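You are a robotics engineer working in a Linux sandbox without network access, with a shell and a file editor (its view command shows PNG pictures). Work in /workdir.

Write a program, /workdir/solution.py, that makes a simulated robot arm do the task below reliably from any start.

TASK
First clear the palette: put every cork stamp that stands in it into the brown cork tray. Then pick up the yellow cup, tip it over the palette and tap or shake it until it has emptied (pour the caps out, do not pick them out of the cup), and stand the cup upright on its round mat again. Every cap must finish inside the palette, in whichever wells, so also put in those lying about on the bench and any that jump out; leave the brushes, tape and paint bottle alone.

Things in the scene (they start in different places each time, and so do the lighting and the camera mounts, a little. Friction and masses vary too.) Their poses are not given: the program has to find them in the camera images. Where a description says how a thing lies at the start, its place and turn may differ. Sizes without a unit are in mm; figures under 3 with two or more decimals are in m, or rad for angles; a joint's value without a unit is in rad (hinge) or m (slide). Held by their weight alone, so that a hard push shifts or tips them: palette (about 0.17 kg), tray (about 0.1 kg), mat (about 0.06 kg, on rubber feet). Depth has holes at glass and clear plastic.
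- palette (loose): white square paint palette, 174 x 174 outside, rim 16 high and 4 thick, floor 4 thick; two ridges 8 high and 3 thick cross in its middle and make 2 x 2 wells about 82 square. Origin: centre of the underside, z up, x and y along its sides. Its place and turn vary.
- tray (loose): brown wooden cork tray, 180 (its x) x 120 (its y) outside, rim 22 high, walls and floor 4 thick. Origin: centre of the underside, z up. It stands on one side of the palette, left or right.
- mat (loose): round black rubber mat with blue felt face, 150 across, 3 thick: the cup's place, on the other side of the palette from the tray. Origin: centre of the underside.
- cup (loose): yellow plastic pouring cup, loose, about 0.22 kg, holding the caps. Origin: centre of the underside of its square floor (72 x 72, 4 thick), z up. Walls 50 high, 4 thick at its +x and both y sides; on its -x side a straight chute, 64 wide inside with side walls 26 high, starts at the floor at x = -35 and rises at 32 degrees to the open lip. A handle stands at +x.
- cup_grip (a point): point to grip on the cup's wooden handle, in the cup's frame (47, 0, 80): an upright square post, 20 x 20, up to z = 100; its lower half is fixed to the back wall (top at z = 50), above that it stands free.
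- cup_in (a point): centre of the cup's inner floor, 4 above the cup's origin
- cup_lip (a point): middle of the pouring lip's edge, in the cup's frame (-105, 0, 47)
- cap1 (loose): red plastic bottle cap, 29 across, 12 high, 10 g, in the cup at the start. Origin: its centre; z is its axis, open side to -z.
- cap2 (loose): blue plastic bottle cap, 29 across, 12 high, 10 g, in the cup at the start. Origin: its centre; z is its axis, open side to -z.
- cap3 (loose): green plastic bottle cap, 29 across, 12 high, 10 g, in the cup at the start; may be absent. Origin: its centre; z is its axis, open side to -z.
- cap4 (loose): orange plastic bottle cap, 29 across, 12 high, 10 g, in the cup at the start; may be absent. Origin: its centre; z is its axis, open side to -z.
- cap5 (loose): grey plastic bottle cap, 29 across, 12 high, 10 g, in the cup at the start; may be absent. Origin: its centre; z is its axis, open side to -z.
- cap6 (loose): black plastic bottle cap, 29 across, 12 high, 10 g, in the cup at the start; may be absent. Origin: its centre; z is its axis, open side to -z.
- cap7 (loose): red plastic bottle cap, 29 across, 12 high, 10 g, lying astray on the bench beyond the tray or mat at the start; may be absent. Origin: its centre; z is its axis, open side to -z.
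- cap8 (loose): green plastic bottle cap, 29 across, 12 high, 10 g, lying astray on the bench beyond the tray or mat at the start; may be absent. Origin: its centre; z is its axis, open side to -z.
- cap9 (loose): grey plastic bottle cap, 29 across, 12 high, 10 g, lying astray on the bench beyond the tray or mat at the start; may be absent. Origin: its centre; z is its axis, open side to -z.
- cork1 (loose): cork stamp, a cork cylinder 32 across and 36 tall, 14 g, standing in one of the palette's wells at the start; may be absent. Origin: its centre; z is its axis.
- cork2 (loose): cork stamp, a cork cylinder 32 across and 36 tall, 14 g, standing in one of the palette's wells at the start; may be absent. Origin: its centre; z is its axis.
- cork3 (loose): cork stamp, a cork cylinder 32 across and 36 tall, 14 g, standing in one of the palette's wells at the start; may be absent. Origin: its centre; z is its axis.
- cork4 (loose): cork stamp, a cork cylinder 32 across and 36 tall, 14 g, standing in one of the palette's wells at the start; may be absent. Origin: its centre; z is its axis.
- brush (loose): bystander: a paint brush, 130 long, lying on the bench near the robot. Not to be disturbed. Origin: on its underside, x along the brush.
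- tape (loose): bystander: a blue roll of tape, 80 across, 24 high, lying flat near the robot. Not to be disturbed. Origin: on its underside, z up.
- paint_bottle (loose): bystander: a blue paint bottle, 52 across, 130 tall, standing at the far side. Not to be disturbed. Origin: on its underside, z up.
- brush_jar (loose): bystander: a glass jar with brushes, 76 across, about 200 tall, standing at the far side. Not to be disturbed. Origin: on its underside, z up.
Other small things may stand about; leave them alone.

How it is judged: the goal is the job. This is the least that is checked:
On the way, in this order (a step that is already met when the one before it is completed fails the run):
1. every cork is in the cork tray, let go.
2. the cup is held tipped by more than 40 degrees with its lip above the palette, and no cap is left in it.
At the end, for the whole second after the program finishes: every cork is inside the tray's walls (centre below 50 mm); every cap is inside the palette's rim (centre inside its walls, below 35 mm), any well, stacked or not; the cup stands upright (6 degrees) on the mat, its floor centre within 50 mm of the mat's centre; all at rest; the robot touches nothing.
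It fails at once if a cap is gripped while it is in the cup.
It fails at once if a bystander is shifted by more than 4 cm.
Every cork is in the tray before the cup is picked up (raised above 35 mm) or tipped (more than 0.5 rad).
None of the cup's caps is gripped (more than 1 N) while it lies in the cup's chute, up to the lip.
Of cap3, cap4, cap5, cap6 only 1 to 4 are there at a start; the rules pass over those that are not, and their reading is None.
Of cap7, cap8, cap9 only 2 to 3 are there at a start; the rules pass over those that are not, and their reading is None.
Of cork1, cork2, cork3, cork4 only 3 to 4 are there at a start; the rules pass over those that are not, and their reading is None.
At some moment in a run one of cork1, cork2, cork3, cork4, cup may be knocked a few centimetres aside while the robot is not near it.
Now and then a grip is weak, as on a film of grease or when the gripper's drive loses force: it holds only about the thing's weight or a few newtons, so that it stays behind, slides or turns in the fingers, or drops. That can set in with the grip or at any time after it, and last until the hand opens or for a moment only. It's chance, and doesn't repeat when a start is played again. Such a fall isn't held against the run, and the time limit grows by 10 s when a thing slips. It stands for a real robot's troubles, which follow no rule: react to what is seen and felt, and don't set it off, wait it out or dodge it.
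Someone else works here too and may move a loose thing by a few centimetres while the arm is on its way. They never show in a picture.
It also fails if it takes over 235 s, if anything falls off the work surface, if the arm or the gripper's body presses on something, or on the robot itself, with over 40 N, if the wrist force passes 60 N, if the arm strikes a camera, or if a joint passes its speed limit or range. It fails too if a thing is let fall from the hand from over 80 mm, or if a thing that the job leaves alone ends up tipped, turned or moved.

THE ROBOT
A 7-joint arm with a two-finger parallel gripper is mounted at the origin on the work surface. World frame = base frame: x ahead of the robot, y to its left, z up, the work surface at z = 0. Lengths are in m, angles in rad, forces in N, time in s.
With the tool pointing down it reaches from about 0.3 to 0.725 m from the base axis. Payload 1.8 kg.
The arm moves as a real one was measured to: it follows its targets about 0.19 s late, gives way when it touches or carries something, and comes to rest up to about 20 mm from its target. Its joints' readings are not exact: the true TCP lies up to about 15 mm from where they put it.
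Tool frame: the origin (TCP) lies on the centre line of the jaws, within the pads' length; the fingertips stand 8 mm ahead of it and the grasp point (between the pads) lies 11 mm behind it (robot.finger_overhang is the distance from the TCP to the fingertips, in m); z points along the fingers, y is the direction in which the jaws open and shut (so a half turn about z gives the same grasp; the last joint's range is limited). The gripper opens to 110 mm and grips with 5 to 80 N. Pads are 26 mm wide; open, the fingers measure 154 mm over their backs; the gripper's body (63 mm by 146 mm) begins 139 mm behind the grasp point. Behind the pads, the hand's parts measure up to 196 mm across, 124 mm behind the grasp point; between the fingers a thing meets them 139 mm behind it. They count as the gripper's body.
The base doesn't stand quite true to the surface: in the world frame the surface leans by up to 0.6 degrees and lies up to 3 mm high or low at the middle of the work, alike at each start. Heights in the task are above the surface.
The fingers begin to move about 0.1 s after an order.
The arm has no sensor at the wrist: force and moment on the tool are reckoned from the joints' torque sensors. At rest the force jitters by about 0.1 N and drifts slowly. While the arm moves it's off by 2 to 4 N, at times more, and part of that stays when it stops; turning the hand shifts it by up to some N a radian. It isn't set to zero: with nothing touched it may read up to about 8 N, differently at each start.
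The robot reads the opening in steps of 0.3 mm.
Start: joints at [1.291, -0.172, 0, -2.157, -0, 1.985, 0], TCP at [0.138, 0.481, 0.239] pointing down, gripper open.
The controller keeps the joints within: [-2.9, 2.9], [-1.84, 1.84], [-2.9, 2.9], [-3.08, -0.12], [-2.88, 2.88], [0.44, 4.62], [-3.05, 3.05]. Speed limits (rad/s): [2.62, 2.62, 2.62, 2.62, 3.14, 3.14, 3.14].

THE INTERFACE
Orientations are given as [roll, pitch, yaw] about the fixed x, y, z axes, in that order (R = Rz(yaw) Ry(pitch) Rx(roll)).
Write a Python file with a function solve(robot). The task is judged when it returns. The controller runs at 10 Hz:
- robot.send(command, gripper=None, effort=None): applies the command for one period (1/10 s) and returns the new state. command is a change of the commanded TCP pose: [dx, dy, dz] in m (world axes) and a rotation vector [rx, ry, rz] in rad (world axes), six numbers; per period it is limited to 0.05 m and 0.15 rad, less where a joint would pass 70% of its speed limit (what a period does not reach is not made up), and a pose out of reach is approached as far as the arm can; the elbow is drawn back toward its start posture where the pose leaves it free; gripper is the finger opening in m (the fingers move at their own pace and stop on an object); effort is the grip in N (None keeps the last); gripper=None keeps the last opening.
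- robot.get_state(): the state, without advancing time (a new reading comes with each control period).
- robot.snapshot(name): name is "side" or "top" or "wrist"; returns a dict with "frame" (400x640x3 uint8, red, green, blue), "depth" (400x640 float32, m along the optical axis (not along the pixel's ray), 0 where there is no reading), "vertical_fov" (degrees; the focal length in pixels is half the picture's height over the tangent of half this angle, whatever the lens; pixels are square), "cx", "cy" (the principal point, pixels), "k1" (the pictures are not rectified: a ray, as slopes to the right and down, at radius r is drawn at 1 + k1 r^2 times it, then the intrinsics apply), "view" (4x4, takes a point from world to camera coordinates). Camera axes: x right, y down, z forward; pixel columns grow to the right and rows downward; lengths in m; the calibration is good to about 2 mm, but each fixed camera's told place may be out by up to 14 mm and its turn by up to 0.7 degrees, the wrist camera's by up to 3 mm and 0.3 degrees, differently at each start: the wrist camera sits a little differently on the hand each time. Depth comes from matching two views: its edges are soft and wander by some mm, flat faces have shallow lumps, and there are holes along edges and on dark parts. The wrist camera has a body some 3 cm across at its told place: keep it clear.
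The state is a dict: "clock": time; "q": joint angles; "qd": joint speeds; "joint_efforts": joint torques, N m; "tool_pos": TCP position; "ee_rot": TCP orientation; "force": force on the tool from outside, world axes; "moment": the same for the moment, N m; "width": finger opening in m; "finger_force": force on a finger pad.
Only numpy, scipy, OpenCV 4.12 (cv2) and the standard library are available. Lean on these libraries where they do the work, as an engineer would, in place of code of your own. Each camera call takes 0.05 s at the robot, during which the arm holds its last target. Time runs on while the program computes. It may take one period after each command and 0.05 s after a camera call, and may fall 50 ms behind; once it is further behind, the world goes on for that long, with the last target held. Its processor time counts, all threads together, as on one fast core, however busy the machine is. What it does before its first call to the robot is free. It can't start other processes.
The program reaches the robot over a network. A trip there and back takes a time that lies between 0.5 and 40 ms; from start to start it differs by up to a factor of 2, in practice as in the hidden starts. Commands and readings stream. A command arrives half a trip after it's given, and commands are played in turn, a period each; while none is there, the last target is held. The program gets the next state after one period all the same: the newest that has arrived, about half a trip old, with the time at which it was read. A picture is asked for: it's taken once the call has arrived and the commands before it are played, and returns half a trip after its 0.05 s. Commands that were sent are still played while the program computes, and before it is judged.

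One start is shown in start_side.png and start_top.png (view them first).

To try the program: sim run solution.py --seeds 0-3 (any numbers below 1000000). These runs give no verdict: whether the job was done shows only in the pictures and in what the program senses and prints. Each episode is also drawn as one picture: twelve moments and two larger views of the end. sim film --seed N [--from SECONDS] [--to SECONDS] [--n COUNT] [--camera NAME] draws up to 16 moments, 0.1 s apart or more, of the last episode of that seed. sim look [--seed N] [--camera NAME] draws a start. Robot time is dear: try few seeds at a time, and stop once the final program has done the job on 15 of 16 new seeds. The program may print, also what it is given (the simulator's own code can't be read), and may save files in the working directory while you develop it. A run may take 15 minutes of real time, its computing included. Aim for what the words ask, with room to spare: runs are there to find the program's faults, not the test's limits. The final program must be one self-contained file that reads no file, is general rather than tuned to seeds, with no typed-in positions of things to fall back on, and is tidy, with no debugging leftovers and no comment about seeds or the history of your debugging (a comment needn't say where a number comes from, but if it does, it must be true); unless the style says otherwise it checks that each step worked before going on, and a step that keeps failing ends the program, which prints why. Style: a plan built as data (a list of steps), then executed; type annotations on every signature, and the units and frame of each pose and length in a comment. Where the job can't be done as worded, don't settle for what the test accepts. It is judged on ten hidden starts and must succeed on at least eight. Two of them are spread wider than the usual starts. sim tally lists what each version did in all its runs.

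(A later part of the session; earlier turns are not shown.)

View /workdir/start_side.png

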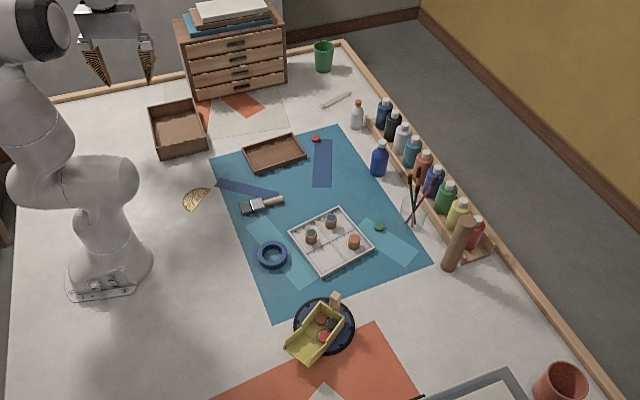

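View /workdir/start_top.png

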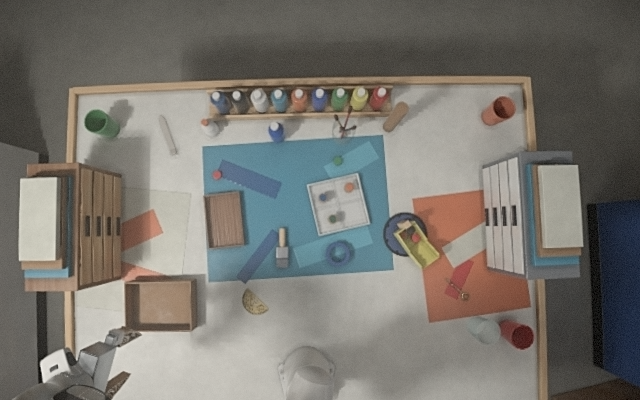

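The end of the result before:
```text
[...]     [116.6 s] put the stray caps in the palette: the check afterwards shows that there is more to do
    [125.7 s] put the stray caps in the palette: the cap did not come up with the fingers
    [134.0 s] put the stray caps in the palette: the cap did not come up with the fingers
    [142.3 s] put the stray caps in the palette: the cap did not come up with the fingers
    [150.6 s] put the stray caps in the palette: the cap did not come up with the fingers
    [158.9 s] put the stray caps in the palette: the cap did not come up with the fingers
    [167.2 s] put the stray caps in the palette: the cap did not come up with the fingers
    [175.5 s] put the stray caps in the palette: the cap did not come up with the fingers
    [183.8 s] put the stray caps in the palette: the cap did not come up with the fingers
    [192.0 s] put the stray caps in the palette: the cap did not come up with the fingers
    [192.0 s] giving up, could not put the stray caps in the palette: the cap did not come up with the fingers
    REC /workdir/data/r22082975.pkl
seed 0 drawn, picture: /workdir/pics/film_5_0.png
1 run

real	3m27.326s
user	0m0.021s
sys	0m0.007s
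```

View /workdir/pics/film_5_0.png

```bash
cd /workdir; cat >> lib.py <<'E'
def load(n): return pickle.load(open('data/r%s.pkl'%n,'rb'))
def views(d):
    import solution as S
    L=S.Lens(d['shots'][0][0])
    def get(i):
        s,st=d['shots'][i]; return S.View(s,L,tool(st),st['width'])
    return get
def at(d,t): return int(np.argmin([abs(st['clock']-t) for s,st in d['shots']]))
def sheet(d,idx,out='a.png',depth=True,top=.04):
    g=views(d);ims=[]
    for i in idx:
        s,st=d['shots'][i];im=s['frame'][...,::-1].copy();cv2.putText(im,'%d t=%.1f'%(i,st['clock']),(5,20),0,.6,(0,255,255),2);ims.append(im)
        if depth:
            v=g(i);z=cv2.applyColorMap(np.clip((v.points[...,2]+.004)/top*255,0,255).astype('u1'),cv2.COLORMAP_TURBO);z[~v.valid]=0;ims.append(z)
    n=2 if depth else 3
    while len(ims)%n: ims.append(ims[0]*0)
    cv2.imwrite(out,np.vstack([np.hstack(ims[i:i+n]) for i in range(0,len(ims),n)]))
def trace(d,a,b,k=1):
    for c,g,st,p,bz,tr in d['log'][::k]:
        if a<=st['clock']<=b: print('%.1f'%st['clock'],p[[0,1,2,3,5]].round(3),'err',((st['tool_pos']-[0,0,bz]-p[:3])*1e3).round(1),'trim',(tr[:3]*1e3).round(0),'F',st['force'].round(1),'w %.4f ff %.1f'%(st['width'],st['finger_force']))
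E
python3 -c "
from lib import *
d=load(22082975);print([(i,round(st['clock'],1)) for i,(s,st) in enumerate(d['shots'])])
sheet(d,[at(d,t) for t in (75,80,89,120)])
trace(d,7,23);trace(d,119,126)"
```

View /workdir/a.png

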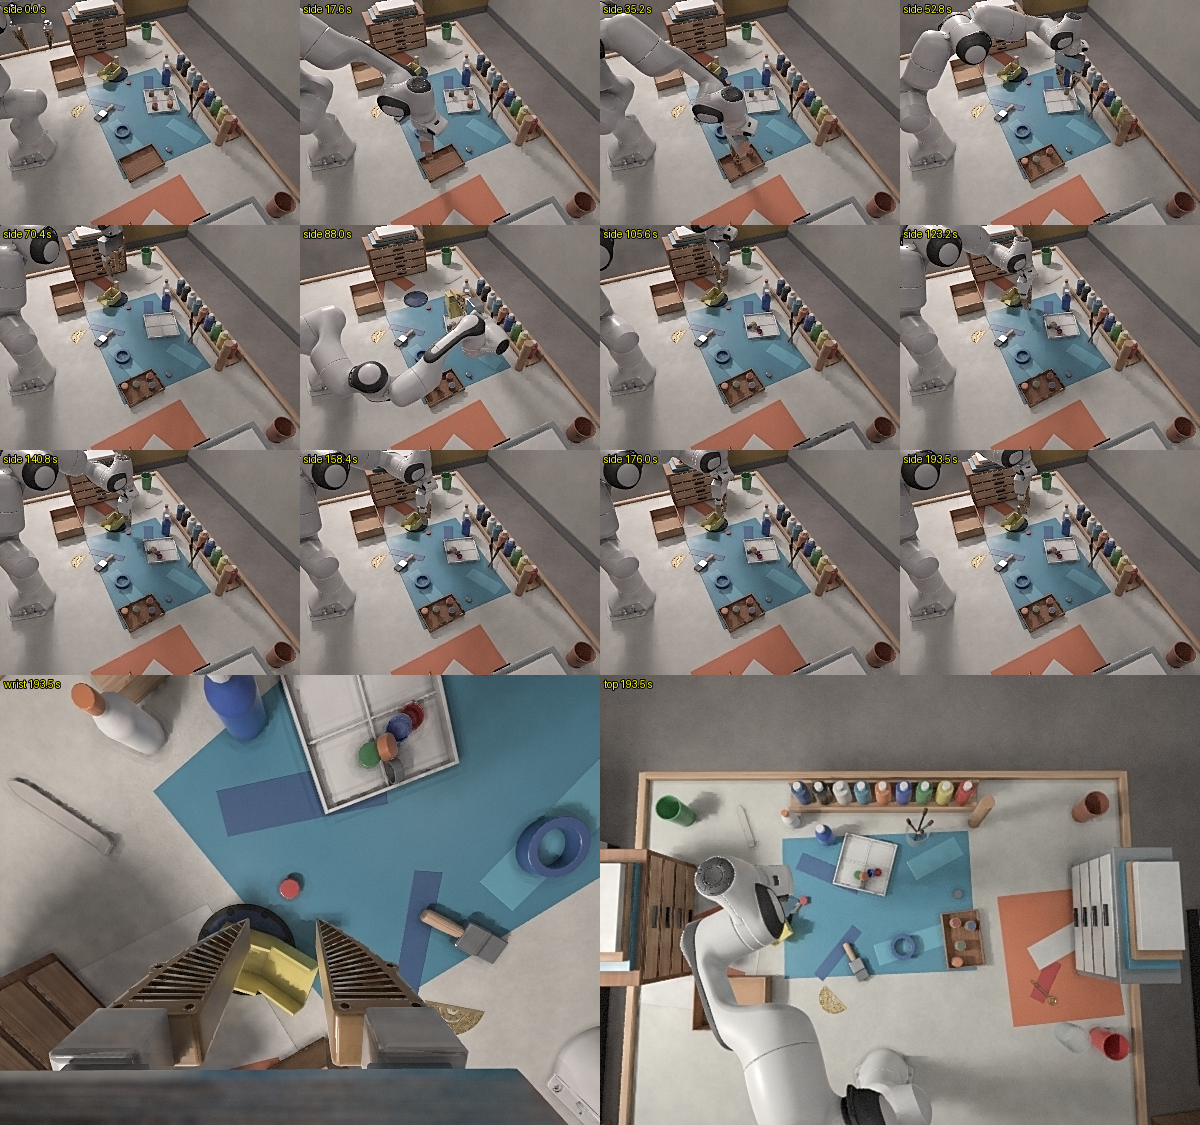

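```text
[(0, 0.1), (1, 2.5), (2, 4.7), (3, 7.0), (4, 10.2), (5, 17.4), (6, 24.9), (7, 31.8), (8, 37.9), (9, 45.0), (10, 51.1), (11, 58.3), (12, 64.5), (13, 67.0), (14, 70.6), (15, 75.6), (16, 77.9), (17, 80.2), (18, 89.2), (19, 94.5), (20, 100.8), (21, 104.8), (22, 107.8), (23, 110.7), (24, 113.5), (25, 116.6), (26, 119.6), (27, 127.9), (28, 136.2), (29, 144.4), (30, 152.7), (31, 161.0), (32, 169.3), (33, 177.6), (34, 185.9)]
7.8 [ 0.472 -0.255  0.238  0.    -0.2  ] err [-2.6 -4.4  1.2] trim [ 8. -9.  2.] F [ 5.3 -1.9 -4.9] w 0.1105 ff 0.0
7.9 [ 0.477 -0.241  0.231  0.    -0.201] err [ -7.2 -17.4   7.4] trim [ 7. -9.  2.] F [ 5.  -3.  -4.1] w 0.0907 ff 0.0
8.0 [ 0.485 -0.22   0.221  0.    -0.202] err [-12.9 -33.8  15.8] trim [ 7. -9.  2.] F [ 4.7 -4.1 -3.8] w 0.0629 ff 0.0
8.1 [ 0.496 -0.193  0.209  0.    -0.204] err [-17.7 -49.7  24.7] trim [ 7. -9.  2.] F [ 5.3 -3.5 -3.6] w 0.0585 ff 0.0
8.2 [ 0.507 -0.162  0.195  0.    -0.206] err [-20.3 -62.6  31.5] trim [ 7. -9.  2.] F [ 5.2 -4.6 -3.4] w 0.0580 ff 0.0
8.3 [ 0.52  -0.13   0.18   0.    -0.208] err [-21.7 -70.6  34.9] trim [ 5. -9.  1.] F [ 5.2 -3.6 -3.3] w 0.0580 ff 0.0
8.4 [ 0.533 -0.096  0.164  0.    -0.21 ] err [-22.6 -73.3  35.2] trim [ 4. -9.  0.] F [ 4.7 -2.9 -3.8] w 0.0580 ff 0.0
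8.5 [ 0.545 -0.064  0.149  0.    -0.212] err [-23.5 -71.5  33.5] trim [ 2. -9.  0.] F [ 6.4 -3.5 -4.2] w 0.0580 ff 0.0
8.6 [ 0.556 -0.035  0.136  0.    -0.214] err [-24.1 -66.2  30.5] trim [ 2. -9.  0.] F [ 5.6 -2.9 -5.4] w 0.0580 ff 0.0
8.7 [ 0.565 -0.01   0.124  0.    -0.215] err [-23.8 -58.1  26.6] trim [ 2. -9.  0.] F [ 5.8 -2.4 -4.9] w 0.0580 ff 0.0
8.8 [ 0.572  0.008  0.116  0.    -0.216] err [-23.  -47.   20.7] trim [ 3. -9.  1.] F [ 6.  -2.3 -4.1] w 0.0580 ff 0.0
8.9 [ 0.576  0.019  0.111  0.    -0.217] err [-21.  -33.1  13.1] trim [  5. -10.   1.] F [ 5.4 -1.3 -5.5] w 0.0580 ff 0.0
9.0 [ 0.577  0.02   0.11   0.    -0.217] err [-16.  -17.4   5. ] trim [  8. -10.   2.] F [ 5.1 -2.3 -4.6] w 0.0580 ff 0.0
9.1 [ 0.577  0.02   0.11   0.    -0.217] err [-10.7  -8.2   0.2] trim [ 10. -11.   4.] F [ 4.4 -2.3 -5.1] w 0.0580 ff 0.0
9.2 [ 0.577  0.02   0.11   0.    -0.217] err [-5.5 -6.5 -0.8] trim [ 10. -11.   5.] F [ 5.3 -2.9 -4.3] w 0.0580 ff 0.0
9.3 [ 0.577  0.02   0.11   0.    -0.217] err [-1.1 -7.3  0.5] trim [11. -8.  4.] F [ 5.3 -3.  -3.5] w 0.0580 ff 0.0
9.4 [ 0.577  0.02   0.11   0.    -0.217] err [ 1.6 -7.7  2.1] trim [10. -6.  4.] F [ 6.1 -2.5 -4.6] w 0.0580 ff 0.0
9.5 [ 0.577  0.02   0.11   0.    -0.217] err [ 2.6 -7.6  2.9] trim [ 9. -4.  3.] F [ 5.7 -3.1 -4.7] w 0.0580 ff 0.0
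9.6 [ 0.577  0.02   0.11   0.    -0.217] err [ 2.5 -7.1  2.8] trim [ 9. -3.  2.] F [ 5.1 -3.3 -4.6] w 0.0580 ff 0.0
9.7 [ 0.577  0.02   0.11   0.    -0.217] err [ 2.3 -6.   2.2] trim [ 8. -2.  2.] F [ 5.3 -4.  -4.5] w 0.0580 ff 0.0
9.8 [ 0.577  0.02   0.11   0.    -0.217] err [ 2.  -4.6  1.4] trim [ 8. -1.  1.] F [ 5.4 -4.3 -4.6] w 0.0580 ff 0.0
9.9 [ 0.577  0.02   0.11   0.    -0.217] err [ 1.7 -3.2  0.7] trim [ 8. -0.  1.] F [ 5.6 -4.1 -4.1] w 0.0580 ff 0.0
10.0 [ 0.577  0.02   0.11   0.    -0.217] err [ 1.4 -1.9  0.2] trim [7. 0. 1.] F [ 5.5 -4.5 -3.6] w 0.0580 ff 0.0
10.1 [ 0.577  0.02   0.11   0.    -0.217] err [ 1.4 -1.   0. ] trim [7. 0. 1.] F [ 5.3 -3.7 -3.8] w 0.0580 ff 0.0
10.4 [ 0.581  0.02   0.106  0.    -0.217] err [-2.4  0.   4.2] trim [7. 0. 1.] F [ 5.6 -4.  -3.6] w 0.0580 ff 0.0
10.5 [ 0.589  0.019  0.098  0.    -0.215] err [-11.    1.1  12.5] trim [6. 0. 1.] F [ 5.5 -3.5 -3.6] w 0.0580 ff 0.0
10.6 [ 0.599  0.017  0.088  0.    -0.214] err [-19.4   1.9  19.9] trim [6. 1. 1.] F [ 4.7 -3.  -3. ] w 0.0580 ff 0.0
10.7 [ 0.606  0.016  0.079  0.    -0.213] err [-22.3   1.9  22.9] trim [7. 1. 1.] F [ 5.7 -3.7 -3.2] w 0.0580 ff 0.0
10.8 [ 0.607  0.016  0.07   0.    -0.213] err [-17.2   1.   23.9] trim [7. 1. 1.] F [ 4.4 -2.9 -3.2] w 0.0580 ff 0.0
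10.9 [ 0.607  0.016  0.062  0.    -0.213] err [-10.8   0.4  21.9] trim [8. 1. 2.] F [ 5.4 -2.4 -3.4] w 0.0580 ff 0.0
11.0 [ 0.607  0.016  0.06   0.    -0.213] err [-6.7  0.3 12.6] trim [9. 1. 3.] F [ 6.2 -2.6 -5.3] w 0.0580 ff 0.0
11.1 [ 0.607  0.016  0.06   0.    -0.213] err [-4.8  0.6  3.7] trim [11.  1.  3.] F [ 5.7 -3.3 -5.1] w 0.0580 ff 0.0
11.2 [ 0.607  0.016  0.06   0.    -0.213] err [-3.3  0.7 -0.7] trim [12.  1.  3.] F [ 4.6 -3.2 -5.8] w 0.0580 ff 0.0
11.3 [ 0.607  0.016  0.06   0.    -0.213] err [-1.4  0.6 -0.9] trim [12.  1.  4.] F [ 4.2 -3.5 -5.4] w 0.0580 ff 0.0
11.4 [ 0.607  0.016  0.06   0.    -0.213] err [0.7 0.6 0.8] trim [12.  1.  4.] F [ 3.9 -3.  -5.3] w 0.0580 ff 0.0
11.5 [ 0.607  0.016  0.06   0.    -0.213] err [2.2 0.5 2. ] trim [11.  0.  3.] F [ 5.  -3.1 -5. ] w 0.0580 ff 0.0
11.6 [ 0.607  0.016  0.06   0.    -0.213] err [2.4 0.4 2.1] trim [10.  0.  2.] F [ 4.5 -2.8 -5.4] w 0.0580 ff 0.0
11.7 [ 0.607  0.016  0.06   0.    -0.213] err [2.4 0.2 2.1] trim [10.  0.  2.] F [ 4.6 -2.7 -5.2] w 0.0580 ff 0.0
11.8 [ 0.607  0.016  0.06   0.    -0.213] err [2.4 0.1 2.1] trim [9. 0. 2.] F [ 4.8 -2.8 -5. ] w 0.0580 ff 0.0
11.9 [ 0.607  0.016  0.06   0.    -0.213] err [2.4 0.  2.1] trim [9. 0. 1.] F [ 5.1 -2.7 -5.1] w 0.0580 ff 0.0
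12.0 [ 0.607  0.016  0.06   0.    -0.213] err [ 2.5 -0.   2.2] trim [8. 0. 1.] F [ 5.4 -2.7 -5.4] w 0.0580 ff 0.0
12.1 [ 0.607  0.016  0.06   0.    -0.213] err [ 2.6 -0.1  2.2] trim [8. 0. 0.] F [ 5.4 -2.8 -5.5] w 0.0580 ff 0.0
12.2 [ 0.607  0.016  0.06   0.    -0.213] err [ 2.7 -0.1  2.1] trim [ 7.  0. -0.] F [ 5.4 -2.7 -5.3] w 0.0580 ff 0.0
12.3 [ 0.607  0.016  0.06   0.    -0.213] err [ 2.6 -0.1  1.7] trim [ 6.  0. -1.] F [ 5.2 -2.6 -5.2] w 0.0580 ff 0.0
12.4 [ 0.607  0.016  0.06   0.    -0.213] err [ 2.2 -0.1  1. ] trim [ 6.  0. -1.] F [ 5.1 -2.4 -4.8] w 0.0580 ff 0.0
12.5 [ 0.607  0.016  0.06   0.    -0.213] err [ 1.7 -0.1  0.3] trim [ 6.  0. -1.] F [ 5.  -2.5 -5. ] w 0.0580 ff 0.0
12.6 [ 0.607  0.016  0.056  0.    -0.213] err [ 1.3 -0.   3.4] trim [ 5.  0. -1.] F [ 5.5 -2.4 -4.7] w 0.0580 ff 0.0
12.7 [ 0.607  0.016  0.052  0.    -0.213] err [1.  0.1 6.4] trim [ 5.  0. -1.] F [ 6.  -2.4 -4.3] w 0.0580 ff 0.0
12.8 [ 0.607  0.016  0.049  0.    -0.213] err [0.6 0.1 8.4] trim [ 5.  0. -1.] F [ 5.9 -2.  -3.9] w 0.0580 ff 0.0
12.9 [ 0.607  0.016  0.045  0.    -0.213] err [-0.   0.1  9.2] trim [ 5.  0. -1.] F [ 6.1 -2.7 -3.9] w 0.0580 ff 0.0
13.0 [ 0.607  0.016  0.041  0.    -0.213] err [-0.5  0.2  9. ] trim [ 5.  0. -1.] F [ 6.1 -3.4 -3.8] w 0.0580 ff 0.0
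13.1 [ 0.607  0.016  0.037  0.    -0.213] err [-0.8  0.1  8.7] trim [ 5.  0. -1.] F [ 6.4 -3.1 -3.8] w 0.0580 ff 0.0
13.2 [ 0.607  0.016  0.034  0.    -0.213] err [-0.8  0.2  8.4] trim [ 6.  0. -1.] F [ 5.9 -2.8 -3.9] w 0.0580 ff 0.0
13.3 [ 0.607  0.016  0.03   0.    -0.213] err [-0.6  0.2  8.3] trim [ 6.  0. -1.] F [ 5.2 -3.5 -4.5] w 0.0580 ff 0.0
13.4 [ 0.607  0.016  0.026  0.    -0.213] err [-0.4  0.2  8.3] trim [ 6.  0. -1.] F [ 4.6 -3.4 -3.7] w 0.0580 ff 0.0
13.5 [ 0.607  0.016  0.026  0.    -0.213] err [-0.1  0.3  4.6] trim [ 6.  0. -1.] F [ 4.  -2.5 -4.1] w 0.0580 ff 0.0
13.6 [ 0.607  0.016  0.026  0.    -0.213] err [-0.1  0.3  1.4] trim [ 6. -0. -1.] F [ 4.6 -2.5 -4.3] w 0.0580 ff 0.0
13.7 [ 0.607  0.016  0.026  0.    -0.213] err [-0.2  0.2 -0.3] trim [ 6. -0. -1.] F [ 5.1 -3.4 -4.5] w 0.0580 ff 0.0
13.8 [ 0.607  0.016  0.026  0.    -0.213] err [-0.1  0.2 -0.6] trim [ 6. -0. -1.] F [ 5.2 -3.2 -4.3] w 0.0580 ff 0.0
13.9 [ 0.607  0.016  0.026  0.    -0.213] err [ 0.1  0.1 -0.5] trim [ 6. -0. -1.] F [ 5.1 -3.2 -4.1] w 0.0580 ff 0.0
14.0 [ 0.607  0.016  0.026  0.    -0.213] err [ 0.2  0.1 -0.5] trim [ 6. -0. -1.] F [ 4.8 -3.  -3.9] w 0.0382 ff 0.0
14.1 [ 0.607  0.016  0.026  0.    -0.213] err [ 0.3  0.1 -0.5] trim [ 6. -0. -1.] F [ 5.  -2.8 -4.1] w 0.0290 ff 20.0
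14.2 [ 0.607  0.016  0.026  0.    -0.213] err [ 0.3  0.1 -0.5] trim [ 6. -0. -1.] F [ 5.  -2.9 -4. ] w 0.0290 ff 20.0
14.3 [ 0.607  0.016  0.031  0.    -0.213] err [ 0.3  0.1 -5.9] trim [ 6. -0. -1.] F [ 4.9 -2.9 -4. ] w 0.0290 ff 20.0
14.4 [ 0.607  0.016  0.045  0.    -0.213] err [  0.3   0.1 -19.1] trim [ 6. -0. -1.] F [ 4.9 -2.9 -4. ] w 0.0290 ff 20.0
14.5 [ 0.607  0.016  0.061  0.    -0.213] err [  1.    0.1 -34. ] trim [ 6. -0. -0.] F [ 4.8 -3.4 -5.7] w 0.0290 ff 20.0
14.6 [ 0.607  0.016  0.076  0.    -0.213] err [  4.   0. -42.] trim [ 5. -0.  0.] F [ 4.6 -3.4 -6.5] w 0.0290 ff 20.0
14.7 [ 0.607  0.016  0.084  0.    -0.213] err [  6.   -0.3 -37.6] trim [ 4. -0.  0.] F [ 6.  -2.6 -6.3] w 0.0290 ff 20.0
14.8 [ 0.607  0.016  0.085  0.    -0.213] err [  6.9  -0.5 -22.4] trim [ 2. -0.  0.] F [ 5.9 -3.1 -5.1] w 0.0290 ff 20.0
14.9 [ 0.603  0.012  0.085  0.    -0.213] err [10.3  3.9 -9.6] trim [0. 0. 0.] F [ 5.4 -3.2 -3.4] w 0.0290 ff 20.0
15.0 [ 0.592 -0.     0.086  0.    -0.213] err [19.6 15.5 -3.4] trim [-1.  0.  1.] F [ 5.9 -1.9 -3.9] w 0.0290 ff 20.0
15.1 [ 0.575 -0.019  0.087  0.    -0.213] err [32.9 30.4 -3.2] trim [-1.  0.  1.] F [ 6.3 -1.8 -3.7] w 0.0290 ff 20.0
15.2 [ 0.554 -0.043  0.088  0.    -0.213] err [44.8 43.9 -6.6] trim [-2.  1.  1.] F [ 6.1 -2.1 -5. ] w 0.0290 ff 20.0
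15.3 [ 0.529 -0.07   0.09   0.    -0.213] err [ 53.6  53.3 -10. ] trim [-3.  2.  3.] F [ 6.4 -1.5 -5.3] w 0.0290 ff 20.0
15.4 [ 0.503 -0.1    0.091  0.    -0.213] err [ 59.3  57.6 -11. ] trim [-3.  3.  5.] F [ 6.4 -1.9 -5.7] w 0.0290 ff 20.0
15.5 [ 0.475 -0.13   0.093  0.    -0.213] err [62.6 57.6 -9.1] trim [-4.  4.  7.] F [ 5.8 -2.  -4.9] w 0.0290 ff 20.0
15.6 [ 0.448 -0.16   0.095  0.    -0.213] err [62.4 55.2 -5.5] trim [-6.  6.  8.] F [ 7.1 -3.5 -4.8] w 0.0290 ff 20.0
15.7 [ 0.423 -0.188  0.096  0.    -0.213] err [58.  52.1 -1.7] trim [-8.  8.  7.] F [ 7.  -2.8 -5.2] w 0.0290 ff 20.0
15.8 [ 0.4   -0.213  0.098  0.    -0.213] err [49.6 49.1  1. ] trim [-9.  9.  6.] F [ 6.  -2.6 -5.1] w 0.0290 ff 20.0
15.9 [ 0.382 -0.234  0.099  0.    -0.213] err [38.  44.7  2.3] trim [-9.  9.  5.] F [ 4.6 -2.9 -4.1] w 0.0290 ff 20.0
16.0 [ 0.369 -0.248  0.1    0.    -0.213] err [24.3 37.7  2.3] trim [-8.  8.  4.] F [ 5.  -3.4 -4. ] w 0.0290 ff 20.0
16.1 [ 0.363 -0.255  0.1    0.    -0.213] err [ 9.8 27.7  2. ] trim [-6.  6.  3.] F [ 4.4 -3.5 -4.8] w 0.0290 ff 20.0
16.2 [ 0.363 -0.255  0.1    0.    -0.213] err [-3.  16.7  1.6] trim [-3.  4.  2.] F [ 4.  -3.7 -5.1] w 0.0290 ff 20.0
16.3 [ 0.363 -0.255  0.1    0.    -0.213] err [-7.8 11.1  1.4] trim [1. 2. 2.] F [ 4.2 -3.3 -3.6] w 0.0290 ff 20.0
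16.4 [ 0.363 -0.255  0.1    0.    -0.213] err [-6.9  9.7  1.6] trim [4. 2. 2.] F [ 4.2 -3.2 -3.7] w 0.0290 ff 20.0
16.5 [ 0.363 -0.255  0.1    0.    -0.213] err [-4.2 10.7  2.2] trim [ 3. -1.  1.] F [ 5.6 -2.9 -4.3] w 0.0290 ff 20.0
16.6 [ 0.363 -0.255  0.1    0.    -0.213] err [-2.2 12.1  2.4] trim [ 3. -4.  1.] F [ 6.1 -2.3 -4.6] w 0.0290 ff 20.0
16.7 [ 0.363 -0.255  0.1    0.    -0.213] err [-1.8 11.8  1.9] trim [ 3. -7. -0.] F [ 5.7 -2.  -4.6] w 0.0290 ff 20.0
16.8 [ 0.363 -0.255  0.1    0.    -0.213] err [-2.7  9.8  1. ] trim [ 4. -8. -0.] F [ 5.4 -1.8 -5.1] w 0.0290 ff 20.0
16.9 [ 0.363 -0.255  0.1    0.    -0.213] err [-3.6  7.2  0.1] trim [  5. -10.   0.] F [ 5.7 -2.3 -4.7] w 0.0290 ff 20.0
17.0 [ 0.363 -0.255  0.1    0.    -0.213] err [-3.5  4.9 -0.3] trim [  6. -11.   0.] F [ 5.6 -3.5 -5. ] w 0.0290 ff 20.0
17.1 [ 0.363 -0.255  0.1    0.    -0.213] err [-2.6  3.2 -0.3] trim [  6. -11.   0.] F [ 5.9 -2.7 -4. ] w 0.0290 ff 20.0
17.2 [ 0.363 -0.255  0.1    0.    -0.213] err [-1.4  1.9 -0.2] trim [  7. -12.   0.] F [ 5.5 -2.8 -4.1] w 0.0290 ff 20.0
17.3 [ 0.363 -0.255  0.1    0.    -0.213] err [-0.4  1.  -0.2] trim [  7. -12.   0.] F [ 5.4 -2.9 -4.5] w 0.0290 ff 20.0
17.4 [ 0.363 -0.255  0.1    0.    -0.213] err [ 0.1  0.2 -0.3] trim [  7. -12.   0.] F [ 5.4 -3.2 -4.7] w 0.0290 ff 20.0
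17.6 [ 0.369 -0.254  0.099  0.    -0.195] err [-5.3 -1.9 -0.2] trim [  6. -12.   0.] F [ 4.7 -4.1 -5.6] w 0.0290 ff 20.0
17.8 [ 0.383 -0.252  0.097  0.    -0.147] err [-18.2  -4.    2.1] trim [  6. -11.   1.] F [ 3.5 -3.2 -5.1] w 0.0290 ff 20.0
17.9 [ 0.402 -0.249  0.094  0.    -0.081] err [-32.2  -6.2   5.4] trim [  6. -11.   1.] F [ 3.9 -2.  -5.1] w 0.0290 ff 20.0
17.9 [ 0.424 -0.246  0.091  0.    -0.008] err [-43.5  -8.7   8.8] trim [  6. -11.   0.] F [ 4.7 -2.6 -3.5] w 0.0290 ff 20.0
18.1 [ 0.445 -0.242  0.088  0.     0.06 ] err [-48.5 -10.7  11.1] trim [  6. -10.  -1.] F [ 5.  -1.9 -3.6] w 0.0290 ff 20.0
18.1 [ 0.46  -0.24   0.086  0.     0.113] err [-44.7 -10.4  11.5] trim [ 5. -9. -2.] F [ 5.3 -2.  -4.4] w 0.0290 ff 20.0
18.2 [ 0.468 -0.239  0.078  0.     0.139] err [-32.2  -7.9  15.5] trim [ 5. -8. -3.] F [ 5.4 -1.8 -4.4] w 0.0290 ff 20.0
18.4 [ 0.468 -0.239  0.066  0.     0.14 ] err [-16.2  -4.4  21.1] trim [ 5. -8. -4.] F [ 6.2 -1.8 -4.2] w 0.0290 ff 20.0
18.4 [ 0.468 -0.239  0.055  0.     0.14 ] err [-8.2 -1.7 22.3] trim [ 5. -8. -3.] F [ 6.5 -1.1 -3. ] w 0.0290 ff 20.0
18.6 [ 0.468 -0.239  0.05   0.     0.14 ] err [-6.3 -1.  14.3] trim [ 6. -8. -3.] F [ 5.8 -0.8 -4. ] w 0.0290 ff 20.0
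18.6 [ 0.468 -0.239  0.05   0.     0.14 ] err [-6.1 -0.9  3.2] trim [ 8. -7. -2.] F [ 5.  -0.6 -5.4] w 0.0290 ff 20.0
18.8 [ 0.468 -0.239  0.05   0.     0.14 ] err [-5.6 -1.  -3.6] trim [10. -7. -1.] F [ 4.5 -1.1 -6.1] w 0.0290 ff 20.0
18.9 [ 0.468 -0.239  0.05   0.     0.14 ] err [-4.  -1.5 -5.3] trim [11. -7.  1.] F [ 5.2 -1.3 -5.5] w 0.0290 ff 20.0
18.9 [ 0.468 -0.239  0.05   0.     0.14 ] err [-1.6 -2.  -3.9] trim [11. -6.  2.] F [ 5.8 -1.7 -5.4] w 0.0290 ff 20.0
19.1 [ 0.468 -0.239  0.05   0.     0.14 ] err [ 1.  -2.3 -2.2] trim [11. -6.  3.] F [ 6.4 -1.9 -5. ] w 0.0290 ff 20.0
19.1 [ 0.468 -0.239  0.05   0.     0.14 ] err [ 2.5 -2.1 -1.4] trim [10. -5.  2.] F [ 6.2 -1.4 -4.8] w 0.0290 ff 20.0
19.2 [ 0.468 -0.239  0.05   0.     0.14 ] err [ 3.  -1.7 -1.4] trim [ 9. -5.  3.] F [ 5.8 -0.8 -4.9] w 0.0290 ff 20.0
19.4 [ 0.468 -0.239  0.05   0.     0.14 ] err [ 3.4 -1.6 -1.3] trim [ 8. -5.  3.] F [ 5.3 -1.  -5.2] w 0.0290 ff 20.0
19.4 [ 0.468 -0.239  0.05   0.     0.14 ] err [ 3.6 -1.8 -1.2] trim [ 8. -4.  4.] F [ 5.4 -1.1 -5.1] w 0.0290 ff 20.0
19.6 [ 0.468 -0.239  0.05   0.     0.14 ] err [ 3.7 -2.2 -1.2] trim [ 7. -4.  4.] F [ 5.7 -0.8 -5.1] w 0.0290 ff 20.0
19.6 [ 0.468 -0.239  0.05   0.     0.14 ] err [ 3.9 -2.4 -1.1] trim [ 6. -3.  4.] F [ 5.8 -0.5 -4.6] w 0.0290 ff 20.0
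19.8 [ 0.468 -0.239  0.05   0.     0.14 ] err [ 4.  -2.5 -1. ] trim [ 5. -3.  4.] F [ 5.8 -0.6 -4.6] w 0.0290 ff 20.0
19.9 [ 0.468 -0.239  0.05   0.     0.14 ] err [ 3.8 -2.2 -0.9] trim [ 4. -2.  4.] F [ 5.8 -0.7 -4.6] w 0.0290 ff 20.0
19.9 [ 0.468 -0.239  0.05   0.     0.14 ] err [ 3.2 -1.7 -0.8] trim [ 4. -2.  5.] F [ 5.7 -0.8 -4.4] w 0.0290 ff 20.0
20.1 [ 0.468 -0.239  0.05   0.     0.14 ] err [ 2.4 -1.2 -0.6] trim [ 3. -2.  5.] F [ 5.8 -0.4 -4.4] w 0.0290 ff 20.0
20.1 [ 0.468 -0.239  0.047  0.     0.14 ] err [ 1.6 -0.7  3.3] trim [ 3. -1.  5.] F [ 6.1 -0.3 -4.2] w 0.0290 ff 20.0
20.2 [ 0.468 -0.239  0.043  0.     0.14 ] err [ 1.1 -0.4  6.7] trim [ 2. -1.  5.] F [ 5.9 -0.5 -4.3] w 0.0290 ff 20.0
20.4 [ 0.468 -0.239  0.039  0.     0.14 ] err [ 0.5 -0.1  8.8] trim [ 2. -1.  5.] F [ 5.9 -1.3 -4.3] w 0.0290 ff 20.0
20.4 [ 0.468 -0.239  0.036  0.     0.14 ] err [-0.7  0.5 10.3] trim [ 2. -1.  5.] F [ 6.4 -1.4 -4.6] w 0.0290 ff 20.0
20.6 [ 0.468 -0.239  0.032  0.     0.14 ] err [-1.9  1.2 11.8] trim [ 3. -2.  5.] F [ 6.8 -1.6 -4.7] w 0.0290 ff 20.0
20.6 [ 0.468 -0.239  0.028  0.     0.14 ] err [-2.9  1.7 13.4] trim [ 4. -2.  5.] F [ 6.7 -1.1 -4.6] w 0.0290 ff 20.0
20.8 [ 0.468 -0.239  0.028  0.     0.14 ] err [-3.1  1.9 10.9] trim [ 4. -3.  5.] F [ 6.1 -0.8 -3.7] w 0.0290 ff 20.0
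20.9 [ 0.468 -0.239  0.028  0.     0.14 ] err [-3.   1.9  8.2] trim [ 5. -3.  5.] F [ 5.8 -1.3 -3.8] w 0.0290 ff 20.0
20.9 [ 0.468 -0.239  0.028  0.     0.14 ] err [-3.2  1.9  6.3] trim [ 5. -3.  5.] F [ 5.4 -0.8 -4.7] w 0.0290 ff 20.0
21.1 [ 0.468 -0.239  0.028  0.     0.14 ] err [-3.3  1.9  5.4] trim [ 6. -4.  5.] F [ 5.3 -1.  -4.4] w 0.0290 ff 20.0
21.1 [ 0.468 -0.239  0.028  0.     0.14 ] err [-3.3  1.9  5.3] trim [ 7. -4.  5.] F [ 5.4 -0.9 -4.1] w 0.0290 ff 20.0
21.2 [ 0.468 -0.239  0.028  0.     0.14 ] err [-3.2  1.9  5.4] trim [ 7. -4.  5.] F [ 5.4 -0.9 -3.9] w 0.0385 ff 0.1
21.4 [ 0.468 -0.239  0.028  0.     0.14 ] err [-3.1  1.9  5.4] trim [ 7. -4.  5.] F [ 5.2 -0.9 -3.8] w 0.0408 ff 0.0
21.4 [ 0.468 -0.239  0.028  0.     0.14 ] err [-3.1  1.9  5.4] trim [ 7. -4.  5.] F [ 5.4 -0.7 -3.8] w 0.0410 ff 0.0
21.6 [ 0.468 -0.239  0.034  0.     0.14 ] err [-3.1  1.9 -0. ] trim [ 7. -4.  5.] F [ 5.1 -0.5 -3.8] w 0.0410 ff 0.0
21.6 [ 0.468 -0.239  0.047  0.     0.14 ] err [ -2.5   1.7 -12.7] trim [ 9. -5.  2.] F [ 5.  -0.4 -4.4] w 0.0410 ff 0.0
21.8 [ 0.468 -0.239  0.063  0.     0.14 ] err [  0.3   0.3 -26.6] trim [ 9. -5.  1.] F [ 5.4  0.7 -5.1] w 0.0410 ff 0.0
21.9 [ 0.468 -0.239  0.077  0.     0.14 ] err [  4.2  -1.6 -35.2] trim [ 8. -5.  1.] F [ 5.8 -0.7 -5.2] w 0.0410 ff 0.0
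21.9 [ 0.468 -0.239  0.085  0.     0.14 ] err [  6.7  -2.9 -32.3] trim [ 6. -4.  2.] F [ 5.2 -0.8 -5.6] w 0.0410 ff 0.0
22.1 [ 0.468 -0.239  0.085  0.     0.14 ] err [  8.   -3.6 -19.2] trim [ 4. -3.  2.] F [ 5.2 -0.8 -3.7] w 0.0410 ff 0.0
22.1 [ 0.472 -0.234  0.085  0.     0.13 ] err [ 4.  -8.  -8.4] trim [ 2. -2.  2.] F [ 5.4 -1.  -4.1] w 0.0410 ff 0.0
22.2 [ 0.482 -0.221  0.087  0.     0.104] err [ -6.7 -19.2  -3.6] trim [ 1. -2.  2.] F [ 4.5 -1.3 -4.3] w 0.0537 ff 0.0
22.4 [ 0.497 -0.202  0.089  0.     0.064] err [-20.6 -33.7  -3.8] trim [-0. -2.  2.] F [ 4.7 -2.1 -3.8] w 0.0574 ff 0.0
22.4 [ 0.516 -0.178  0.091  0.     0.014] err [-34.9 -46.4  -6. ] trim [-1. -1.  2.] F [ 4.7 -2.8 -4.4] w 0.0580 ff 0.0
22.6 [ 0.538 -0.15   0.094  0.    -0.043] err [-46.1 -54.5  -6.3] trim [-0. -2.  3.] F [ 4.2 -3.6 -5.6] w 0.0580 ff 0.0
22.6 [ 0.561 -0.12   0.097  0.    -0.103] err [-52.3 -57.6  -4.6] trim [ 1. -3.  3.] F [ 4.8 -3.1 -4.8] w 0.0580 ff 0.0
22.8 [ 0.584 -0.09   0.1    0.    -0.165] err [-54.4 -56.7  -2.2] trim [ 3. -4.  2.] F [ 5.5 -1.5 -4.2] w 0.0580 ff 0.0
22.9 [ 0.607 -0.061  0.103  0.    -0.224] err [-53.7 -53.3  -0.2] trim [ 5. -6. -0.] F [ 5.  -2.3 -4.1] w 0.0580 ff 0.0
22.9 [ 0.627 -0.035  0.105  0.    -0.277] err [-50.7 -49.    0.7] trim [ 7. -7. -2.] F [ 5.6 -2.5 -3.4] w 0.0580 ff 0.0
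119.0 [ 0.519  0.275  0.11   0.    -0.576] err [ 0.6  0.4 15. ] trim [ 15. -11. -30.] F [ 5.2 -4.4 -4. ] w 0.0551 ff 0.0
119.1 [ 0.519  0.275  0.11   0.    -0.576] err [ 1.   0.2 14.9] trim [ 14. -12. -30.] F [ 4.8 -4.4 -3.7] w 0.0551 ff 0.0
119.2 [ 0.519  0.275  0.11   0.    -0.576] err [ 1.1  0.1 14.9] trim [ 14. -11. -30.] F [ 4.6 -4.7 -3.8] w 0.0551 ff 0.0
119.3 [ 0.519  0.275  0.11   0.    -0.576] err [ 0.9 -0.1 15. ] trim [ 14. -11. -30.] F [ 4.6 -4.6 -3.9] w 0.0551 ff 0.0
119.4 [ 0.519  0.275  0.11   0.    -0.576] err [ 0.8 -0.2 15.1] trim [ 14. -11. -30.] F [ 4.6 -4.8 -4. ] w 0.0551 ff 0.0
119.5 [ 0.519  0.275  0.11   0.    -0.576] err [ 0.8 -0.5 15.2] trim [ 14. -11. -30.] F [ 4.5 -4.6 -4.1] w 0.0551 ff 0.0
119.8 [ 0.522  0.274  0.106  0.    -0.575] err [-2.4  0.8 19.6] trim [ 13. -11. -30.] F [ 4.4 -5.2 -4.2] w 0.0551 ff 0.0
119.9 [ 0.53   0.27   0.098  0.    -0.574] err [-9.8  3.9 27.6] trim [ 13. -11. -30.] F [ 4.  -4.4 -3.7] w 0.0551 ff 0.0
120.0 [ 0.539  0.265  0.088  0.    -0.573] err [-17.4   5.5  34.7] trim [ 12. -10. -30.] F [ 4.1 -4.2 -3.8] w 0.0551 ff 0.0
120.1 [ 0.545  0.262  0.075  0.    -0.573] err [-20.5   4.1  41.7] trim [ 10.  -7. -30.] F [ 4.7 -4.5 -3.5] w 0.0551 ff 0.0
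120.2 [ 0.546  0.262  0.062  0.    -0.573] err [-16.    0.8  46.3] trim [  9.  -5. -30.] F [ 5.4 -4.9 -3.2] w 0.0551 ff 0.0
120.3 [ 0.546  0.262  0.048  0.    -0.573] err [-11.4  -0.8  47.7] trim [  9.  -4. -30.] F [ 5.6 -4.9 -3.6] w 0.0551 ff 0.0
120.4 [ 0.546  0.262  0.038  0.    -0.573] err [-8.7  0.5 43.3] trim [ 12.  -5. -30.] F [ 5.5 -4.2 -5. ] w 0.0551 ff 0.0
120.5 [ 0.546  0.262  0.036  0.    -0.573] err [-7.1  3.  31. ] trim [ 15.  -6. -30.] F [ 5.7 -4.3 -5.9] w 0.0551 ff 0.0
120.6 [ 0.546  0.262  0.036  0.    -0.573] err [-5.9  3.8 19.8] trim [ 15.  -7. -30.] F [ 4.5 -4.9 -4.8] w 0.0551 ff 0.0
120.7 [ 0.546  0.262  0.036  0.    -0.573] err [-4.6  2.8 14. ] trim [ 14.  -7. -30.] F [ 4.8 -4.9 -4.7] w 0.0551 ff 0.0
120.8 [ 0.546  0.262  0.036  0.    -0.573] err [-3.   1.6 13.1] trim [ 15.  -7. -30.] F [ 4.7 -5.5 -4. ] w 0.0551 ff 0.0
120.9 [ 0.546  0.262  0.036  0.    -0.573] err [-1.4  1.4 13.4] trim [ 16.  -8. -30.] F [ 4.8 -4.9 -4.1] w 0.0551 ff 0.0
121.0 [ 0.546  0.262  0.036  0.    -0.573] err [-0.3  1.4 13.6] trim [ 16.  -8. -30.] F [ 4.6 -5.1 -3.9] w 0.0551 ff 0.0
121.1 [ 0.546  0.262  0.036  0.    -0.573] err [ 0.5  1.2 13.7] trim [ 16.  -8. -30.] F [ 4.4 -5.2 -4. ] w 0.0551 ff 0.0
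121.2 [ 0.546  0.262  0.036  0.    -0.573] err [ 1.   0.9 13.8] trim [ 16.  -8. -30.] F [ 4.3 -5.  -4.2] w 0.0551 ff 0.0
121.3 [ 0.546  0.262  0.036  0.    -0.573] err [ 1.5  0.5 13.8] trim [ 15.  -8. -30.] F [ 4.7 -5.1 -4.4] w 0.0551 ff 0.0
121.4 [ 0.546  0.262  0.036  0.    -0.573] err [ 1.9  0.3 13.9] trim [ 15.  -8. -30.] F [ 4.5 -4.9 -3.7] w 0.0551 ff 0.0
121.5 [ 0.546  0.262  0.036  0.    -0.573] err [ 2.1  0.2 13.9] trim [ 14.  -8. -30.] F [ 4.5 -4.8 -3.9] w 0.0551 ff 0.0
121.6 [ 0.546  0.262  0.036  0.    -0.573] err [ 2.4  0.  13.9] trim [ 14.  -8. -30.] F [ 4.8 -4.6 -3.6] w 0.0551 ff 0.0
121.7 [ 0.546  0.262  0.036  0.    -0.573] err [ 2.5 -0.1 13.9] trim [ 13.  -8. -30.] F [ 4.8 -4.5 -3.9] w 0.0551 ff 0.0
121.8 [ 0.546  0.262  0.036  0.    -0.573] err [ 2.7 -0.1 13.9] trim [ 13.  -8. -30.] F [ 4.8 -4.2 -4. ] w 0.0551 ff 0.0
121.9 [ 0.546  0.262  0.036  0.    -0.573] err [ 2.7 -0.  13.9] trim [ 12.  -8. -30.] F [ 4.6 -4.1 -4.1] w 0.0551 ff 0.0
122.0 [ 0.546  0.262  0.036  0.    -0.573] err [ 2.6  0.2 13.9] trim [ 12.  -8. -30.] F [ 4.9 -4.2 -4.2] w 0.0551 ff 0.0
122.1 [ 0.546  0.262  0.032  0.    -0.573] err [ 2.5  0.5 17.7] trim [ 11.  -9. -30.] F [ 4.8 -4.5 -4.2] w 0.0551 ff 0.0
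122.2 [ 0.546  0.262  0.028  0.    -0.573] err [ 2.4  0.7 21.2] trim [ 10.  -9. -30.] F [ 5.2 -4.5 -4.4] w 0.0551 ff 0.0
122.3 [ 0.546  0.262  0.024  0.    -0.573] err [ 1.7  0.5 23.5] trim [ 10.  -9. -30.] F [ 5.2 -4.7 -4.9] w 0.0551 ff 0.0
122.4 [ 0.546  0.262  0.021  0.    -0.573] err [ 0.5 -0.1 24.9] trim [ 10.  -9. -30.] F [ 5.2 -5.5 -4.6] w 0.0551 ff 0.0
122.5 [ 0.546  0.262  0.017  0.    -0.573] err [-0.8 -0.8 26.1] trim [ 11.  -9. -30.] F [ 5.2 -5.  -4.1] w 0.0551 ff 0.0
122.6 [ 0.546  0.262  0.013  0.    -0.573] err [-1.6 -1.2 26.9] trim [ 11.  -8. -30.] F [ 4.6 -5.3 -4.1] w 0.0551 ff 0.0
122.7 [ 0.546  0.262  0.009  0.    -0.573] err [-1.8 -1.1 27.3] trim [ 11.  -8. -30.] F [ 5.1 -4.8 -3.8] w 0.0551 ff 0.0
122.8 [ 0.546  0.262  0.005  0.    -0.573] err [-1.7 -0.9 27.3] trim [ 12.  -8. -30.] F [ 4.6 -4.7 -4.6] w 0.0551 ff 0.0
122.9 [ 0.546  0.262  0.005  0.    -0.573] err [-1.5 -0.7 23.2] trim [ 12.  -8. -30.] F [ 4.5 -4.1 -4.8] w 0.0551 ff 0.0
123.0 [ 0.546  0.262  0.005  0.    -0.573] err [-1.5 -0.7 19.7] trim [ 12.  -8. -30.] F [ 5.  -4.2 -5.1] w 0.0551 ff 0.0
123.1 [ 0.546  0.262  0.005  0.    -0.573] err [-1.6 -0.8 17.7] trim [ 12.  -8. -30.] F [ 4.3 -4.1 -4.6] w 0.0551 ff 0.0
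123.2 [ 0.546  0.262  0.005  0.    -0.573] err [-1.6 -0.8 17.3] trim [ 13.  -7. -30.] F [ 4.3 -4.  -4.1] w 0.0551 ff 0.0
123.3 [ 0.546  0.262  0.005  0.    -0.573] err [-1.4 -0.7 17.4] trim [ 13.  -7. -30.] F [ 4.4 -3.7 -4.1] w 0.0551 ff 0.0
123.4 [ 0.546  0.262  0.005  0.    -0.573] err [-1.3 -0.6 17.4] trim [ 13.  -7. -30.] F [ 4.2 -3.6 -4.3] w 0.0350 ff 0.0
123.5 [ 0.546  0.262  0.005  0.    -0.573] err [-1.3 -0.5 17.4] trim [ 13.  -7. -30.] F [ 4.1 -3.6 -4.4] w 0.0057 ff 0.0
123.6 [ 0.546  0.262  0.005  0.    -0.573] err [-1.3 -0.5 17.4] trim [ 13.  -7. -30.] F [ 4.2 -3.7 -4.3] w 0.0006 ff 0.0
123.7 [ 0.546  0.262  0.005  0.    -0.573] err [-1.3 -0.5 17.4] trim [ 13.  -7. -30.] F [ 4.3 -3.6 -4.4] w 0.0006 ff 0.0
123.8 [ 0.546  0.262  0.011  0.    -0.573] err [-1.3 -0.5 11.9] trim [ 13.  -7. -30.] F [ 4.3 -3.5 -4.3] w 0.0006 ff 0.0
123.9 [ 0.546  0.262  0.024  0.    -0.573] err [-1.3 -0.5 -2.1] trim [ 14.  -7. -30.] F [ 4.1 -3.7 -4.7] w 0.0006 ff 0.0
124.0 [ 0.546  0.262  0.043  0.    -0.573] err [  0.5   0.4 -18.6] trim [ 14.  -7. -30.] F [ 4.6 -4.2 -5.8] w 0.0006 ff 0.0
124.1 [ 0.546  0.262  0.062  0.    -0.573] err [  4.1   2.1 -29.8] trim [ 14.  -7. -30.] F [ 4.2 -3.8 -6.1] w 0.0006 ff 0.0
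124.2 [ 0.546  0.262  0.077  0.    -0.573] err [  6.7   2.9 -30.5] trim [ 12.  -8. -30.] F [ 4.3 -4.5 -4.9] w 0.0006 ff 0.0
124.3 [ 0.546  0.262  0.085  0.    -0.573] err [  8.    3.1 -19.1] trim [  9.  -9. -30.] F [ 4.7 -4.2 -4.3] w 0.0006 ff 0.0
124.4 [ 0.546  0.262  0.085  0.    -0.573] err [ 7.5  2.8 -0.9] trim [  7. -10. -30.] F [ 5.5 -4.6 -3.7] w 0.0006 ff 0.0
124.5 [ 0.546  0.262  0.085  0.    -0.573] err [ 5.5  2.1 11.7] trim [  5. -11. -30.] F [ 4.7 -4.3 -2. ] w 0.0006 ff 0.0
124.6 [ 0.546  0.262  0.085  0.    -0.573] err [ 3.6  1.6 16.9] trim [  5. -11. -30.] F [ 4.6 -5.4 -3.1] w 0.0204 ff 0.0
124.7 [ 0.546  0.262  0.085  0.    -0.573] err [ 2.4  1.4 17. ] trim [  5. -11. -30.] F [ 4.7 -4.6 -3.6] w 0.0502 ff 0.0
124.8 [ 0.546  0.262  0.085  0.    -0.573] err [ 1.1  0.8 15.7] trim [  5. -11. -30.] F [ 4.8 -4.5 -4.7] w 0.0554 ff 0.0
124.9 [ 0.546  0.262  0.085  0.    -0.573] err [ 0.2  0.2 14.8] trim [  5. -11. -30.] F [ 5.3 -4.5 -5.1] w 0.0560 ff 0.0
125.0 [ 0.546  0.262  0.085  0.    -0.573] err [ 0.  -0.  14.6] trim [  5. -11. -30.] F [ 5.5 -4.6 -5. ] w 0.0560 ff 0.0
125.1 [ 0.546  0.262  0.091  0.    -0.573] err [ 0.  -0.1  9. ] trim [  5. -11. -30.] F [ 5.7 -4.7 -5.1] w 0.0560 ff 0.0
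125.2 [ 0.546  0.262  0.104  0.    -0.573] err [ 0.  -0.1 -4.7] trim [  5. -11. -30.] F [ 5.8 -4.7 -5.1] w 0.0560 ff 0.0
125.3 [ 0.546  0.262  0.122  0.    -0.573] err [ -1.   -0.6 -20.7] trim [  5. -11. -30.] F [ 5.5 -4.4 -5.8] w 0.0560 ff 0.0
125.4 [ 0.546  0.262  0.14   0.    -0.573] err [ -1.9  -1.3 -30.1] trim [  5. -10. -30.] F [ 5.2 -4.3 -7. ] w 0.0560 ff 0.0
125.5 [ 0.546  0.262  0.154  0.    -0.573] err [ -1.4  -1.3 -28.1] trim [  6. -10. -30.] F [ 5.7 -4.2 -5.4] w 0.0560 ff 0.0
125.6 [ 0.546  0.262  0.16   0.    -0.573] err [ -0.3  -0.9 -14.3] trim [  6. -10. -30.] F [ 5.9 -4.2 -4. ] w 0.0560 ff 0.0
125.7 [ 0.546  0.262  0.16   0.    -0.573] err [ 0.6 -0.3  3. ] trim [  6.  -9. -30.] F [ 5.7 -4.2 -3.2] w 0.0560 ff 0.0
125.8 [ 0.543  0.263  0.155  0.    -0.573] err [ 2.9 -1.5 17.9] trim [  6.  -9. -30.] F [ 5.4 -4.6 -2.9] w 0.0560 ff 0.0
125.9 [ 0.538  0.267  0.144  0.    -0.573] err [ 7.7 -4.7 31.2] trim [  6.  -9. -30.] F [ 5.1 -4.9 -5.2] w 0.0551 ff 0.0
126.0 [ 0.531  0.271  0.13   0.    -0.573] err [11.5 -8.3 41.7] trim [  7. -10. -30.] F [ 4.9 -5.5 -3.3] w 0.0551 ff 0.0
```

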